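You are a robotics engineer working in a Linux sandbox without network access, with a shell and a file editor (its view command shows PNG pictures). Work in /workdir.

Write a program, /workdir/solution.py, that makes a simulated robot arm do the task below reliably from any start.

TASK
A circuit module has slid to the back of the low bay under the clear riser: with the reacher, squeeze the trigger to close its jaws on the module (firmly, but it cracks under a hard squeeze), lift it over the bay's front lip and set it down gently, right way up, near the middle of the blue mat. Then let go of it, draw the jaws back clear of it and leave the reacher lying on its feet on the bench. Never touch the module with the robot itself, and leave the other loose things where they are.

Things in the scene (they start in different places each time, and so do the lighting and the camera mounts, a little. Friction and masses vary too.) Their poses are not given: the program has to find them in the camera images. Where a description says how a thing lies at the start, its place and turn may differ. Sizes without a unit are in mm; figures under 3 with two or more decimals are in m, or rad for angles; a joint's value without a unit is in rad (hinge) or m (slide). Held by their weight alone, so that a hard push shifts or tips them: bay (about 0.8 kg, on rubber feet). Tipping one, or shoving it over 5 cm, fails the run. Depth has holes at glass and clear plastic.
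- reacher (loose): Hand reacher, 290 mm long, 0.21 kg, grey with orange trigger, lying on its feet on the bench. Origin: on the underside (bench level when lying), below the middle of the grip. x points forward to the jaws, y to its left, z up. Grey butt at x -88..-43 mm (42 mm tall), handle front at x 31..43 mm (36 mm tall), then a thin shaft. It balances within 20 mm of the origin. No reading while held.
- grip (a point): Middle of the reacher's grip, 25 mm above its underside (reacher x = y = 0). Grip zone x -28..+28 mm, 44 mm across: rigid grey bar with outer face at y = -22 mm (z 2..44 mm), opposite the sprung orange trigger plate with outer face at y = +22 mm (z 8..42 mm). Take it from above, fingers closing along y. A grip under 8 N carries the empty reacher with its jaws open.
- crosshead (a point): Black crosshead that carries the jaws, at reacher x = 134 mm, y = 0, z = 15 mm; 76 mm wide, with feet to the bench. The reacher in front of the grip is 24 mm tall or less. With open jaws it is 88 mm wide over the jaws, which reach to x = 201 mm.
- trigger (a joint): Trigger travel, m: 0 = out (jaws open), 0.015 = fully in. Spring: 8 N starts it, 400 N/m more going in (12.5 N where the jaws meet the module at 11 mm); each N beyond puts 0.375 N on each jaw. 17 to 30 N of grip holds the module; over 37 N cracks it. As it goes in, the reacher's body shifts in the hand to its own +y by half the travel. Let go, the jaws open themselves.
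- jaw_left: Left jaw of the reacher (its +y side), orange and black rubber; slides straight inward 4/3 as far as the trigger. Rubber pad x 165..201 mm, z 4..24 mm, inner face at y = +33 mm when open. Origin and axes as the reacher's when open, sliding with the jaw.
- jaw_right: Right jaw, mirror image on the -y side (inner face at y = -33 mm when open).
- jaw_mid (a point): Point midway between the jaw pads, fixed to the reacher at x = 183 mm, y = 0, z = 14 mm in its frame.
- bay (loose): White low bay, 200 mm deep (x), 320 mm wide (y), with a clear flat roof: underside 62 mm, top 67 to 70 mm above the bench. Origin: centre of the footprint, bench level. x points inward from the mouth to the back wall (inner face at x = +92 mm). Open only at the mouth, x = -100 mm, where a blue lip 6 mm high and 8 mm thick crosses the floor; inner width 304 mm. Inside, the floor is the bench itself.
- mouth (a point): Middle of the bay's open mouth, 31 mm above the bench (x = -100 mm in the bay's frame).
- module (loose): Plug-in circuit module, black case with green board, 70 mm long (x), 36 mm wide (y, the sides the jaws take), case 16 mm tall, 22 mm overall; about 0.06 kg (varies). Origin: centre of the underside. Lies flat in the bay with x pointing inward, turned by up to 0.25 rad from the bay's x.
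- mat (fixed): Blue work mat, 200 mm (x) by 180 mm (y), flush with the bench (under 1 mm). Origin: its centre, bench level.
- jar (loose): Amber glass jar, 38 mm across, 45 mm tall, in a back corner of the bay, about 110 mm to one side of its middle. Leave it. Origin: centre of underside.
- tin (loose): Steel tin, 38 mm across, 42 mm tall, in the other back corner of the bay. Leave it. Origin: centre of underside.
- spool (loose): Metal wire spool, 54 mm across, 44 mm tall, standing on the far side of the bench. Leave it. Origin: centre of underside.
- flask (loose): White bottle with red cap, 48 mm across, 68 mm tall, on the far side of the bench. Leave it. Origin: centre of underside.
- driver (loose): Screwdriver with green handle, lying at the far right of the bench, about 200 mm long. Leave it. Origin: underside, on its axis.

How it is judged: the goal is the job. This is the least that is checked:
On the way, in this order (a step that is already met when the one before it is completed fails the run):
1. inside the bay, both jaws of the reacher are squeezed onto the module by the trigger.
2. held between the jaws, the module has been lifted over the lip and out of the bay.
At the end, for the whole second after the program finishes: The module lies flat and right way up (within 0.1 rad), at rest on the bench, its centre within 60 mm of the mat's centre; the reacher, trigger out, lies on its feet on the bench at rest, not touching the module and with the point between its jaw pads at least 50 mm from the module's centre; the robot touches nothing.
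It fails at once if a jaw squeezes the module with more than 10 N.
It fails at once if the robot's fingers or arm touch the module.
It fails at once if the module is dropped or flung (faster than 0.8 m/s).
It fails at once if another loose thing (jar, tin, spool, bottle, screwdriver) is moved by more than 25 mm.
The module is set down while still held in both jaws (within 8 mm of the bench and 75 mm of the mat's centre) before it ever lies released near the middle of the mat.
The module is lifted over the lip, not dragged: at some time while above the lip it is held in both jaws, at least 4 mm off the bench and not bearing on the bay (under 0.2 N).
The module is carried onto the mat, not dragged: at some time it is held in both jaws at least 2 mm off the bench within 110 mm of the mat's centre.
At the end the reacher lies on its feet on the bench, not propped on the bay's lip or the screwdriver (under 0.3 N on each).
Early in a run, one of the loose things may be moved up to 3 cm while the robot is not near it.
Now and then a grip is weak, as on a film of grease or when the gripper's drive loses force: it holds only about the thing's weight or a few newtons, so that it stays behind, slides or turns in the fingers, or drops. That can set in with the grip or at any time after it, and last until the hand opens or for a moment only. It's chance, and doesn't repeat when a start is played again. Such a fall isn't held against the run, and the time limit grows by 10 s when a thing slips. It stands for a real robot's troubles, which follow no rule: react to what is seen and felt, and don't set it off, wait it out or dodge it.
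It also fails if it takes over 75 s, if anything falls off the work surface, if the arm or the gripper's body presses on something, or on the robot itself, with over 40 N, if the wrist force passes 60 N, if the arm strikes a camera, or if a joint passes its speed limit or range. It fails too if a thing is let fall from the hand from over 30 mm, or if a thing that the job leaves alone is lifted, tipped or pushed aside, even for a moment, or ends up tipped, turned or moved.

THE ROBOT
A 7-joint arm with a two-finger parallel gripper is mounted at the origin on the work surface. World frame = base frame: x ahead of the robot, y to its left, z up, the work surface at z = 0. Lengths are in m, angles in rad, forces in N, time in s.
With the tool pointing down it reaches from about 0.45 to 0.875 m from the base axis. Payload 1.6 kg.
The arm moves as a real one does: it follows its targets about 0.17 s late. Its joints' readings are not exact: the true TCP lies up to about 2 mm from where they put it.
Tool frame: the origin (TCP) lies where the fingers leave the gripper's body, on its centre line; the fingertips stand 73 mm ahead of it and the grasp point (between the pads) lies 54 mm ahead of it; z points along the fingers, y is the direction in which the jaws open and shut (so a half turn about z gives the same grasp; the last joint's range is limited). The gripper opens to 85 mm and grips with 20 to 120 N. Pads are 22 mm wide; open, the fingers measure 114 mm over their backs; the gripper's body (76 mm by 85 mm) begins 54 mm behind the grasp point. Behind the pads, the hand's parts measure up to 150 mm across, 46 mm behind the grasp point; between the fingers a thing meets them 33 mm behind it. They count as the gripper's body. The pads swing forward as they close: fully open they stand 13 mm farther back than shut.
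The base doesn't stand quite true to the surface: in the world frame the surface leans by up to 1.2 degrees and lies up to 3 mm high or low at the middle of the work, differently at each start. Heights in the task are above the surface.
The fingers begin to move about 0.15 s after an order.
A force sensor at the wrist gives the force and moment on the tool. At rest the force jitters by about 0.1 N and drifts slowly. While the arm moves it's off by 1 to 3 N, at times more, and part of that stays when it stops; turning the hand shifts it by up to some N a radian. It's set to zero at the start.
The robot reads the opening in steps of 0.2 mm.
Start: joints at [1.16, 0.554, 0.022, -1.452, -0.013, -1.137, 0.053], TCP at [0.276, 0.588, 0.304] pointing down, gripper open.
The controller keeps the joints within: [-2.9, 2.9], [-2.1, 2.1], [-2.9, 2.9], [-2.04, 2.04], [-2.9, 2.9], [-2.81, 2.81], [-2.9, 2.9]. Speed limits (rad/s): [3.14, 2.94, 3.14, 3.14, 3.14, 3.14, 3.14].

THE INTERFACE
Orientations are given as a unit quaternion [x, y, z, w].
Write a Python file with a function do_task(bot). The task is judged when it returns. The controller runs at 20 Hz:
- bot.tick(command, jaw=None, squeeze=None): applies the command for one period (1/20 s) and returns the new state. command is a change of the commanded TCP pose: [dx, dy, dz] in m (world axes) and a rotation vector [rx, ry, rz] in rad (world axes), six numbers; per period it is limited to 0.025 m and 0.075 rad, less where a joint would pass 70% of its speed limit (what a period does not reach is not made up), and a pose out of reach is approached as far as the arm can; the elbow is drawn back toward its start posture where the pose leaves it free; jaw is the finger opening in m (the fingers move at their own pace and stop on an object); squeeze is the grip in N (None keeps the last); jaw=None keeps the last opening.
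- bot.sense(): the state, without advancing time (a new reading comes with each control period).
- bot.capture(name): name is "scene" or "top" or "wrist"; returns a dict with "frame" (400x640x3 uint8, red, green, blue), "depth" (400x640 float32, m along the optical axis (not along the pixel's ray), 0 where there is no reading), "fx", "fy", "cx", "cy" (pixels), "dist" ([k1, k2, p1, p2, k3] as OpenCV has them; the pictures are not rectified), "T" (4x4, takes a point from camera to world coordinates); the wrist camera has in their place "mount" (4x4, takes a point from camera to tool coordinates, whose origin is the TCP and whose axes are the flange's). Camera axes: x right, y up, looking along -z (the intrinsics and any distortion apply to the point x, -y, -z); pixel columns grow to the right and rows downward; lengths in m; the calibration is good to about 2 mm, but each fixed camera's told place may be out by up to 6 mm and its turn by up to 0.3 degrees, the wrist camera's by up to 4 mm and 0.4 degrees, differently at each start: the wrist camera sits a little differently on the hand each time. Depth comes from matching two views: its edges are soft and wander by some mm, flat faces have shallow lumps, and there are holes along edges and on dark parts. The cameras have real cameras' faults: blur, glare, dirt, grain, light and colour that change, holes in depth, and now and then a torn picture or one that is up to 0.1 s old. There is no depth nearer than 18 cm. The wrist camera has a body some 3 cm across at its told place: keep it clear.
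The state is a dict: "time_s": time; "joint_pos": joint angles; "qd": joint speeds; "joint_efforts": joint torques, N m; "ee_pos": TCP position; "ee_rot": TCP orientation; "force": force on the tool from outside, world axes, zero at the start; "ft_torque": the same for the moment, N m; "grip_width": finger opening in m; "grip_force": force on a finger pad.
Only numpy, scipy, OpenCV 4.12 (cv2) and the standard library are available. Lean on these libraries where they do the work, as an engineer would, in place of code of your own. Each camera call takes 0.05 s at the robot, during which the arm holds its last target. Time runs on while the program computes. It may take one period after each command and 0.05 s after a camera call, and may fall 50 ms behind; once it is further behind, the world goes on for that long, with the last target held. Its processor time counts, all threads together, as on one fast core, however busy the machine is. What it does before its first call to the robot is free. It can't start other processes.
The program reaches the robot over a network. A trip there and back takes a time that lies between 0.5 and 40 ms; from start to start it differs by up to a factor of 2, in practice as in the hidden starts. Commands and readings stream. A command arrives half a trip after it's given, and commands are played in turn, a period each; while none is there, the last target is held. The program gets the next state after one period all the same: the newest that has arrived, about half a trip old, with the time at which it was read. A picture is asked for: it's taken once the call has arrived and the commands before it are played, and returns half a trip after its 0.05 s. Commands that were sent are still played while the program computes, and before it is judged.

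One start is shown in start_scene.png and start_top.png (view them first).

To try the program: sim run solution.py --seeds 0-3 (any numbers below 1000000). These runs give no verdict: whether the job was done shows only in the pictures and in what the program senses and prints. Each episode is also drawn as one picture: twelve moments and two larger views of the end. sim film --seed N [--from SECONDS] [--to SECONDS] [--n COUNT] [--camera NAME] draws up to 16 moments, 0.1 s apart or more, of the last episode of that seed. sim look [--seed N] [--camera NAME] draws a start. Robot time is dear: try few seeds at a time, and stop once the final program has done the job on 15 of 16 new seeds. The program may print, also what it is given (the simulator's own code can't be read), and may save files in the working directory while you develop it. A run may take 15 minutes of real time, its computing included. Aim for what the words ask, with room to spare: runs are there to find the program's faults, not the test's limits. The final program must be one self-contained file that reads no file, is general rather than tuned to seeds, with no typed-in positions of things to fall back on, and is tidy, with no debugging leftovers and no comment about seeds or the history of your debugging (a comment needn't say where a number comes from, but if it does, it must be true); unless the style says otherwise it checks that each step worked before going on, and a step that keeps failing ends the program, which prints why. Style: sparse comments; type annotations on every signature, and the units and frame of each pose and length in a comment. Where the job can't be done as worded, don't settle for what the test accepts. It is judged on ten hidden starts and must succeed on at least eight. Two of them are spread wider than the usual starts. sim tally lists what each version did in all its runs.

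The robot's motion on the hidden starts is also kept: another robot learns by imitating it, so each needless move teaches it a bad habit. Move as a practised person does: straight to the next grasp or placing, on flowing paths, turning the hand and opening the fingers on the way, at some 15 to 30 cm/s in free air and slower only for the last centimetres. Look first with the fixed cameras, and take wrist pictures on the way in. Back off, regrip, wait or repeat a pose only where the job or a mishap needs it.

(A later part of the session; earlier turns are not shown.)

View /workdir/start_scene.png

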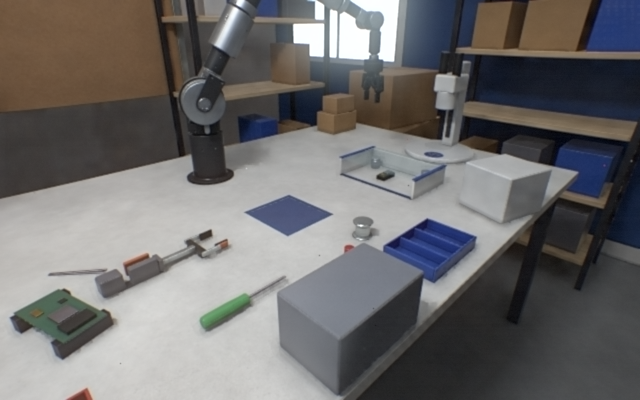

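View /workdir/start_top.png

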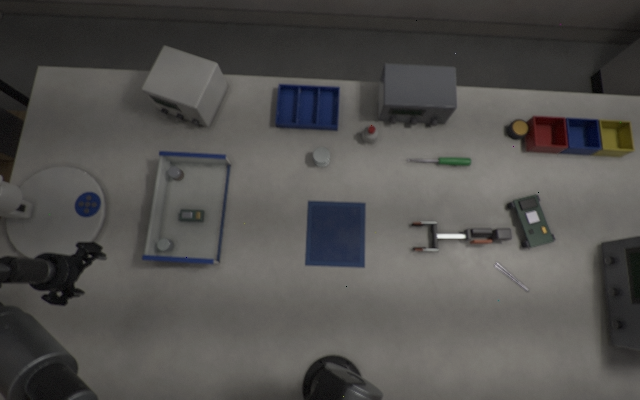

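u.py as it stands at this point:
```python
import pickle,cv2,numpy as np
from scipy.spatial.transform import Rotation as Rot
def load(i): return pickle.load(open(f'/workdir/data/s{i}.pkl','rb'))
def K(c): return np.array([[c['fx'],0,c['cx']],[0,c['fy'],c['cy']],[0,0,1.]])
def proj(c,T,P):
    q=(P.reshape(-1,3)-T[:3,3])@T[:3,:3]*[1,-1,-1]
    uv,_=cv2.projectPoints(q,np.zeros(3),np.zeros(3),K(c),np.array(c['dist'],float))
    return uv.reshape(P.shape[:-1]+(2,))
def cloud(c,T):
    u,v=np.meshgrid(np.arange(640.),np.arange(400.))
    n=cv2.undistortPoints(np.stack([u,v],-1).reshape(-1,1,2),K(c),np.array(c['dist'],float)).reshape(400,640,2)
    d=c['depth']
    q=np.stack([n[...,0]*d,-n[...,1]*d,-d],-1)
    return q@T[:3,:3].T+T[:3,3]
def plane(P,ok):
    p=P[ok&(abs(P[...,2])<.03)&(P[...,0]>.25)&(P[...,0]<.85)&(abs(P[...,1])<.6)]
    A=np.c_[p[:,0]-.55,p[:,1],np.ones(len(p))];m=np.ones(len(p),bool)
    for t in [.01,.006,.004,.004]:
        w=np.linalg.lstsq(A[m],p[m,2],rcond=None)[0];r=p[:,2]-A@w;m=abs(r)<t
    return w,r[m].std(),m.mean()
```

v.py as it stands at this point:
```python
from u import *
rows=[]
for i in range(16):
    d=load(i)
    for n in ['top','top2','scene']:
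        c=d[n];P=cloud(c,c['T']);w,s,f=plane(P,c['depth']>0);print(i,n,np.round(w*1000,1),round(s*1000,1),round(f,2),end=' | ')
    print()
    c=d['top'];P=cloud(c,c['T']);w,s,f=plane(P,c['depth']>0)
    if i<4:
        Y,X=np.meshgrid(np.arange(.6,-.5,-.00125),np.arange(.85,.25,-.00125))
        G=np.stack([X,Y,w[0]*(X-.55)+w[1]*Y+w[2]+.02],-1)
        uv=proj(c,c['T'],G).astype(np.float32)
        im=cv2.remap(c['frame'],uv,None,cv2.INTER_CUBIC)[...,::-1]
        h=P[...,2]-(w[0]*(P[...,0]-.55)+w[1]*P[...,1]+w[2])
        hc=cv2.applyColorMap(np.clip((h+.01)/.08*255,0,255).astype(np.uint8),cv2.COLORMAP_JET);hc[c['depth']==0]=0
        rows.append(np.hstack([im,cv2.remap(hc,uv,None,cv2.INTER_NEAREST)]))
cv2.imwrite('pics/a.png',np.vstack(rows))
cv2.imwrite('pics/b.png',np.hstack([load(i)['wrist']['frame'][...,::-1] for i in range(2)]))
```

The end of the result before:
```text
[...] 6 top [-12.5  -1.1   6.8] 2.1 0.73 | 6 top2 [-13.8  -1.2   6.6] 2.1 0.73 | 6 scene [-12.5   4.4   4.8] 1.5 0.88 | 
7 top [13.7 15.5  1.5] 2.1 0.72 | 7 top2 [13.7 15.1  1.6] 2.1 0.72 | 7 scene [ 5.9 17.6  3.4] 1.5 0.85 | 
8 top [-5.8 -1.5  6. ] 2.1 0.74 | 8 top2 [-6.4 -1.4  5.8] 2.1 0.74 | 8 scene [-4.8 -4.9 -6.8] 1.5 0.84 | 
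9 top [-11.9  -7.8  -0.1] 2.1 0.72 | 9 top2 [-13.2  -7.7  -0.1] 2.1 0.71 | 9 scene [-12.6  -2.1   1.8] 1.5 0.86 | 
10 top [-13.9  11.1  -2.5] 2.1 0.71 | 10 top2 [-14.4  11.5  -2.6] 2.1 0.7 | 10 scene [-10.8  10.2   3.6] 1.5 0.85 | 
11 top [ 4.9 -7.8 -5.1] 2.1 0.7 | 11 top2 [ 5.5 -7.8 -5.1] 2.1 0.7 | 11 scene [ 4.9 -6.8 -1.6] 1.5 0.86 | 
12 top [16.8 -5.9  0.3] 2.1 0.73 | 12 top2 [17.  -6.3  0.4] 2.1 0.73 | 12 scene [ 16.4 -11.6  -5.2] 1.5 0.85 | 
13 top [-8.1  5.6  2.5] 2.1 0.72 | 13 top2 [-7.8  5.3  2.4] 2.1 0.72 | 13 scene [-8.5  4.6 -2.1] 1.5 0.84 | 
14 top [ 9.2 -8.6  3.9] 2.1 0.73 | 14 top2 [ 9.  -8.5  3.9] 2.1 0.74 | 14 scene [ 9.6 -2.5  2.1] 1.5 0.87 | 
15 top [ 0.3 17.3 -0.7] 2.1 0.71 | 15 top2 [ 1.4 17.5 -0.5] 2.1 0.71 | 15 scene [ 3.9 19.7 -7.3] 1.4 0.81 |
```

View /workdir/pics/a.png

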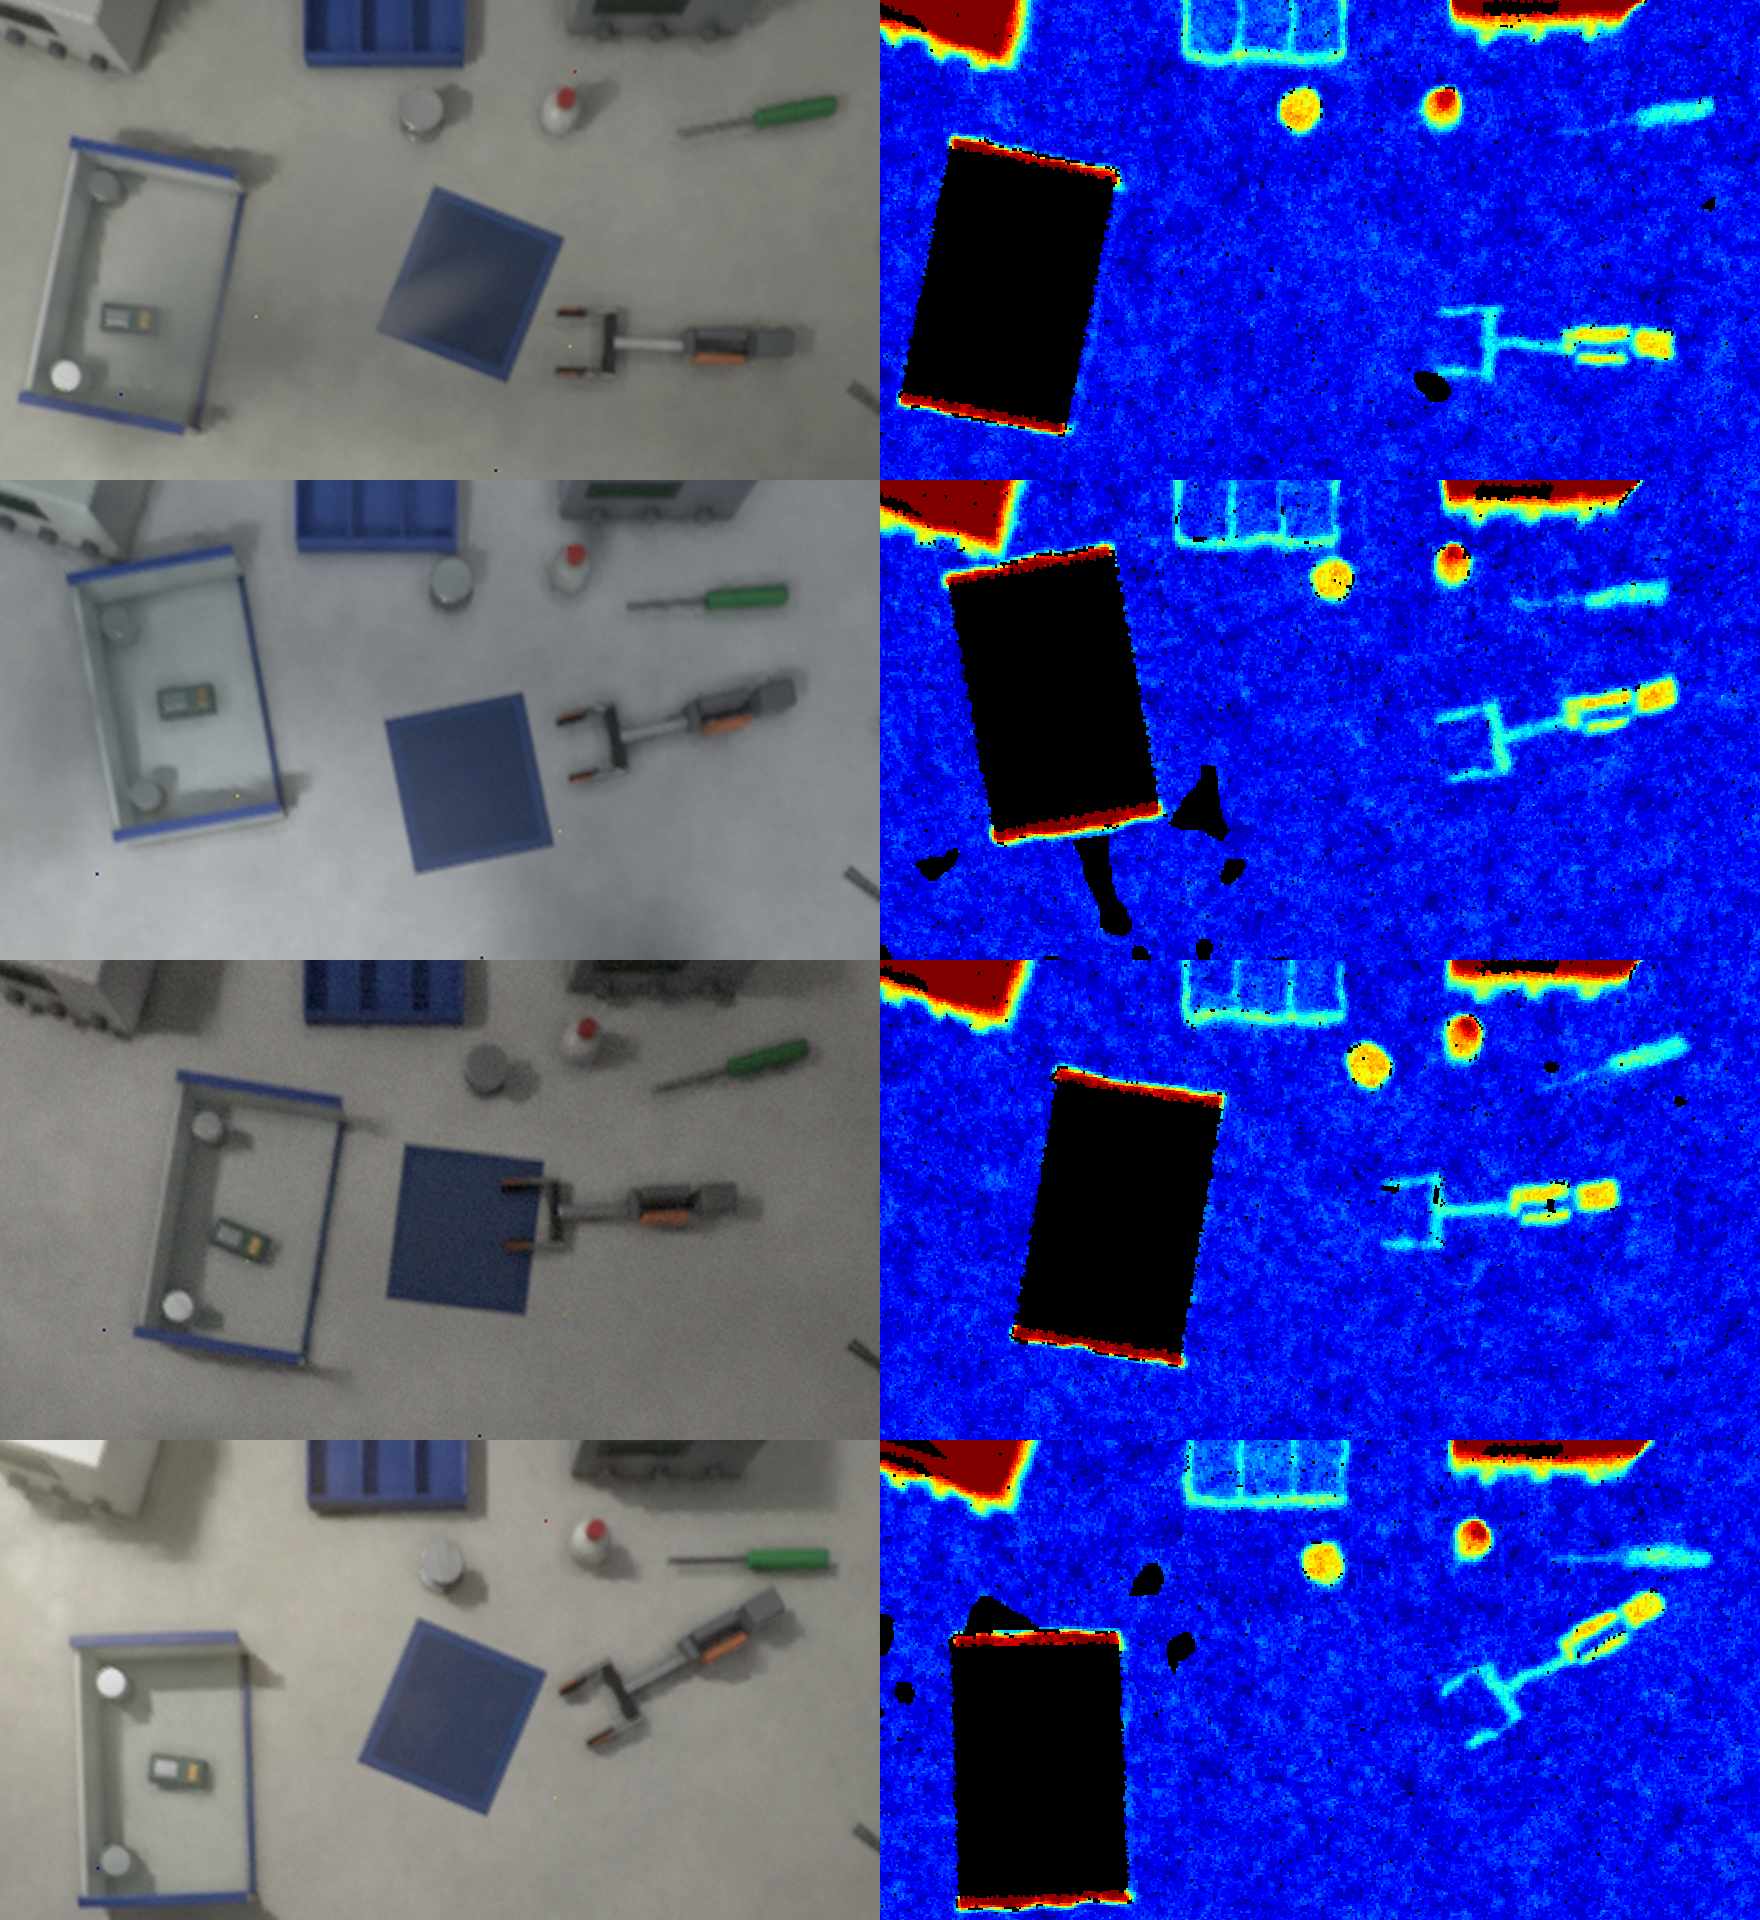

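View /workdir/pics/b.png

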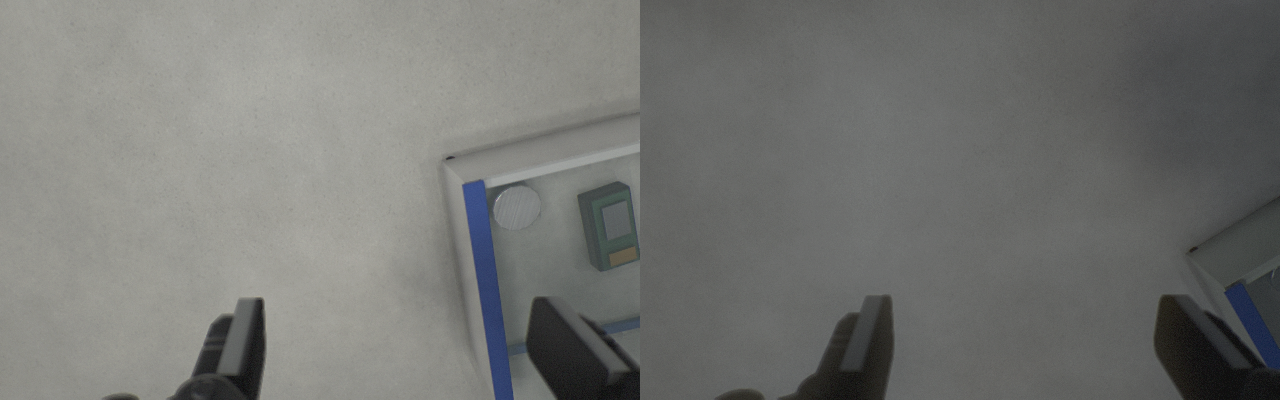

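```bash
cd /workdir; cat > per.py <<'E'
import cv2, numpy as np
from scipy.spatial.transform import Rotation
from scipy.optimize import minimize
cv2.setNumThreads(1)
def rot2(a): return np.array([[np.cos(a),-np.sin(a)],[np.sin(a),np.cos(a)]])
def place(p,xy): return np.asarray(xy)@rot2(p[2]).T+p[:2]
def local(p,xy): return (np.asarray(xy)-p[:2])@rot2(p[2])
RAYS={}
class View:
    def __init__(s,c,T):
        s.c=c;s.T=T.copy();s.rgb=c['frame'];s.depth=c['depth']
        s.K=np.array([[c['fx'],0,c['cx']],[0,c['fy'],c['cy']],[0,0,1.]]);s.dist=np.array(c['dist'],float)
        if c['fx'] not in RAYS:
            u,v=np.meshgrid(np.arange(640.),np.arange(400.))
            n=cv2.undistortPoints(np.stack([u,v],-1).reshape(-1,1,2),s.K,s.dist).reshape(400,640,2)
            RAYS[c['fx']]=np.dstack([n[...,0],-n[...,1],-np.ones((400,640))]).astype(np.float32)
        s.rays=RAYS[c['fx']]
    def cloud(s): return cv2.transform(s.rays*s.depth[...,None],s.T[:3])
    def level(s):
        p=s.cloud()[::4,::4][s.depth[::4,::4]>0]
        p=p[(abs(p[:,2])<.03)&(p[:,0]>.2)&(np.hypot(p[:,0],p[:,1])<.9)]
        A=np.c_[p[:,:2],np.ones(len(p))];m=np.ones(len(p),bool)
        for t in [.01,.006,.004,.004]:
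            w=np.linalg.lstsq(A[m],p[m,2],rcond=None)[0];m=abs(p[:,2]-A@w)<t
        return w
    def ortho(s,img,pose,half,res,z,interp=cv2.INTER_LINEAR):
        n=(np.round(np.array(half)/res).astype(int))
        R=rot2(pose[2]);o=place(pose,-n*res)
        M=np.zeros((3,3));M[:2,:2]=R*res;M[:2,2]=o;M[2,2]=z;M[:,2]-=s.T[:3,3]
        H=np.diag([1,-1,-1.])@s.T[:3,:3].T@M
        m1,m2=cv2.initUndistortRectifyMap(s.K,s.dist,np.linalg.inv(H),np.eye(3),tuple(int(k) for k in 2*n+1),cv2.CV_32FC1)
        return cv2.remap(img,m1,m2,interp)
def frame(w):
    B=np.eye(4);B[:3,:3]=Rotation.from_rotvec([w[1],-w[0],0]).as_matrix();B[2,3]=w[2];return B
def grid(half,res):
    n=np.round(np.array(half)/res).astype(int)
    return np.dstack(np.meshgrid(np.arange(-n[0],n[0]+1)*res,np.arange(-n[1],n[1]+1)*res))
def box(g,x0,x1,y0,y1,res):
    return np.clip(np.minimum(g[...,0]-x0,x1-g[...,0])/res+.5,0,1)*np.clip(np.minimum(g[...,1]-y0,y1-g[...,1])/res+.5,0,1)
def match(img,pose,res,tf,half,angs):
    g=grid(half,res);best=(-9,)
    for a in angs:
        t=tf(g@rot2(a)).astype(np.float32)
        r=cv2.matchTemplate(img,t,cv2.TM_CCOEFF_NORMED);_,v,_,l=cv2.minMaxLoc(r)
        if v>best[0]: best=(v,np.r_[place(pose,(np.array(l)-(np.array(r.shape[::-1])-1)/2)*res),pose[2]+a])
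    return best
RB=np.array([[-88,-43,-17,17,42],[-36,36,-22,-8,44],[-28,28,12,22,42],[31,43,-17,17,36],[43,128,-6,6,20],[128,140,-38,38,24],[140,201,33,44,22],[140,201,-44,-33,22]])/1000
def hmap(v,pose,half,res):
    P=v.cloud()[v.depth>0];P=P[P[:,2]>.006];n=np.round(np.array(half)/res).astype(int)
    ij=np.round(local(pose,P[:,:2])/res).astype(int)+n;ok=((ij>=0)&(ij<=2*n)).all(1)
    h=np.zeros(2*n[::-1]+1,np.float32);np.maximum.at(h,(ij[ok,1],ij[ok,0]),P[ok,2]);return h
W=np.array([.55,0,0.])
def find_reacher(v):
    h=np.where(v.depth>0,np.clip(v.cloud()[...,2],0,.08),0).astype(np.float32)
    tf=lambda res:lambda g:np.max([box(g+[.056,0],*b[:4],res)*b[4] for b in RB],0)
    s,p=match(v.ortho(cv2.blur(h,(3,3)),W,(.45,.75),.008,.03),W,.008,tf(.012),(.16,.16),np.arange(0,6.28,.13))
    s,p=match(v.ortho(h,p,(.175,.075),.001,.03),p,.001,tf(.005),(.16,.06),np.arange(-.1,.1,.01))
    return s,np.r_[place(p,[-.056,0]),p[2]]
def find_bay(v):
    h=(v.depth==0).astype(np.float32)
    tf=lambda res:lambda g:box(g,-.1,.1,-.15,.15,res)
    s,p=match(v.ortho(h,W,(.45,.75),.008,.066),W,.008,tf(.008),(.2,.2),np.arange(0,3.14,.13))
    return match(v.ortho(h,p,(.14,.19),.002,.066),p,.002,tf(.004),(.12,.17),np.arange(-.1,.1,.01))
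def blue(v):
    f=cv2.blur(v.rgb,(3,3)).astype(np.float32);return (f[...,2]-f[...,0])/(f[...,2]+f[...,0]+10)
def find_mat(v):
    h=np.clip(blue(v),-1,.3)*(abs(v.cloud()[...,2])<.008)
    h=h.astype(np.float32)
    tf=lambda res:lambda g:box(g,-.1,.1,-.09,.09,res)
    s,p=match(v.ortho(h,W,(.4,.6),.008,0),W,.008,tf(.008),(.14,.14),np.arange(0,3.14,.13))
    return match(v.ortho(h,p,(.14,.14),.002,0),p,.002,tf(.004),(.12,.11),np.arange(-.1,.1,.02))
def find_module(v,bay):
    h=-np.log(v.rgb.mean(2)+5).astype(np.float32)
    tf=lambda res:lambda g:box(g,-.037,.037,-.02,.02,res)-.7*box(g,-.028,.026,-.009,.009,res)
    s,p=match(v.ortho(h,bay,(.11,.14),.003,.01),bay,.003,tf(.005),(.048,.036),np.arange(-.5,.51,.1))
    return match(v.ortho(h,p,(.055,.04),.001,.01),p,.001,tf(.005),(.045,.028),np.arange(-.12,.12,.01))
E
cat > v.py <<'E'
from u import load
from per import *
import time
np.set_printoptions(precision=3,suppress=True)
t1=[];t2=[]
for i in range(16):
    c=load(i)['top'];v=View(c,c['T']);v.T=np.linalg.inv(frame(v.level()))@v.T
    t=time.process_time()
    sr,r=find_reacher(v);sb,b=find_bay(v);sm,m=find_mat(v);so,o=find_module(v,b)
    print(i,'R%.2f'%sr,r,'B%.2f'%sb,b,'M%.2f'%sm,m,'O%.2f'%so,local(b,o[:2]),round(o[2]-b[2],2),'r pre %.3f'%np.hypot(*place(o,[-.33,0])),'q7 %.2f'%(r[2]-np.arctan2(r[1],r[0])),round(time.process_time()-t,2))
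    t1.append(v.ortho(v.rgb,o,(.06,.04),.00025,.01,cv2.INTER_CUBIC));t2.append(v.ortho(v.rgb,np.r_[place(r,[.056,0]),r[2]],(.168,.07),.0007,.025,cv2.INTER_CUBIC))
cv2.imwrite('pics/a.png',np.vstack([np.hstack(t[i:i+4]) for t in(t1,t2) for i in range(0,16,4)])[...,::-1])
E
python3 v.py
```

View /workdir/pics/a.png

```text
0 R0.88 [ 0.418 -0.296  1.56 ] B0.95 [0.484 0.424 1.38 ] M0.86 [0.499 0.011 2.77 ] O0.76 [0.011 0.034] 0.09 r pre 0.435 q7 2.18 0.2
1 R0.87 [ 0.558 -0.302  1.81 ] B0.96 [0.572 0.372 1.75 ] M0.95 [0.475 0.013 0.2  ] O0.86 [-0.002 -0.004] -0.06 r pre 0.617 q7 2.31 0.19
2 R0.86 [ 0.544 -0.227  1.66 ] B0.97 [0.52  0.294 1.4  ] M0.90 [0.518 0.018 3.01 ] O0.70 [0.005 0.019] -0.22 r pre 0.376 q7 2.06 0.2
3 R0.88 [ 0.601 -0.292  2.1  ] B0.94 [0.432 0.388 1.6  ] M0.94 [0.509 0.035 2.75 ] O0.60 [-0.008 -0.004] -0.18 r pre 0.391 q7 2.55 0.2
4 R0.85 [ 0.489 -0.399  1.29 ] B0.95 [0.542 0.418 1.4  ] M0.96 [0.538 0.001 0.15 ] O0.87 [ 0.005 -0.01 ] -0.18 r pre 0.454 q7 1.97 0.19
5 R0.89 [ 0.537 -0.37   1.56 ] B0.96 [0.457 0.236 1.48 ] M0.95 [0.488 0.038 0.04 ] O0.86 [-0.01  -0.009] -0.21 r pre 0.378 q7 2.16 0.19
6 R0.88 [ 0.538 -0.254  1.7  ] B0.95 [0.428 0.396 1.52 ] M0.94 [0.452 0.048 0.11 ] O0.81 [0.015 0.008] -0.09 r pre 0.384 q7 2.14 0.19
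7 R0.86 [ 0.575 -0.327  1.63 ] B0.96 [0.535 0.412 1.46 ] M0.96 [0.524 0.033 2.92 ] O0.67 [-0.003  0.033] 0.1 r pre 0.505 q7 2.15 0.2
8 R0.89 [ 0.518 -0.221  1.33 ] B0.97 [0.444 0.356 1.68 ] M0.93 [0.501 0.03  0.32 ] O0.88 [ 0.014 -0.009] -0.05 r pre 0.473 q7 1.73 0.19
9 R0.87 [ 0.556 -0.232  1.68 ] B0.93 [0.46  0.356 1.68 ] M0.88 [0.522 0.013 2.97 ] O0.67 [0.009 0.035] 0.19 r pre 0.524 q7 2.07 0.19
10 R0.84 [ 0.588 -0.379  1.39 ] B0.95 [0.528 0.312 1.42 ] M0.96 [ 0.52  -0.001  2.92 ] O0.88 [ 0.003 -0.028] 0.18 r pre 0.566 q7 1.96 0.19
11 R0.83 [ 0.441 -0.335  1.72 ] B0.94 [0.496 0.302 1.38 ] M0.96 [0.484 0.047 0.37 ] O0.86 [-0.006  0.034] -0.19 r pre 0.339 q7 2.37 0.2
12 R0.87 [ 0.504 -0.381  1.39 ] B0.96 [0.518 0.37  1.44 ] M0.96 [0.541 0.012 0.15 ] O0.72 [-0.    -0.021] -0.21 r pre 0.432 q7 2.04 0.2
13 R0.88 [ 0.527 -0.24   1.81 ] B0.96 [0.442 0.381 1.47 ] M0.95 [0.448 0.05  2.95 ] O0.49 [-0.007  0.037] -0.25 r pre 0.299 q7 2.24 0.19
14 R0.89 [ 0.463 -0.4    1.69 ] B0.96 [0.56  0.288 1.72 ] M0.95 [0.506 0.064 3.1  ] O0.75 [0.006 0.007] 0.11 r pre 0.637 q7 2.40 0.19
15 R0.86 [ 0.516 -0.234  1.65 ] B0.96 [0.538 0.319 1.39 ] M0.91 [0.456 0.032 3.01 ] O0.82 [ 0.005 -0.027] -0.07 r pre 0.483 q7 2.08 0.19
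```

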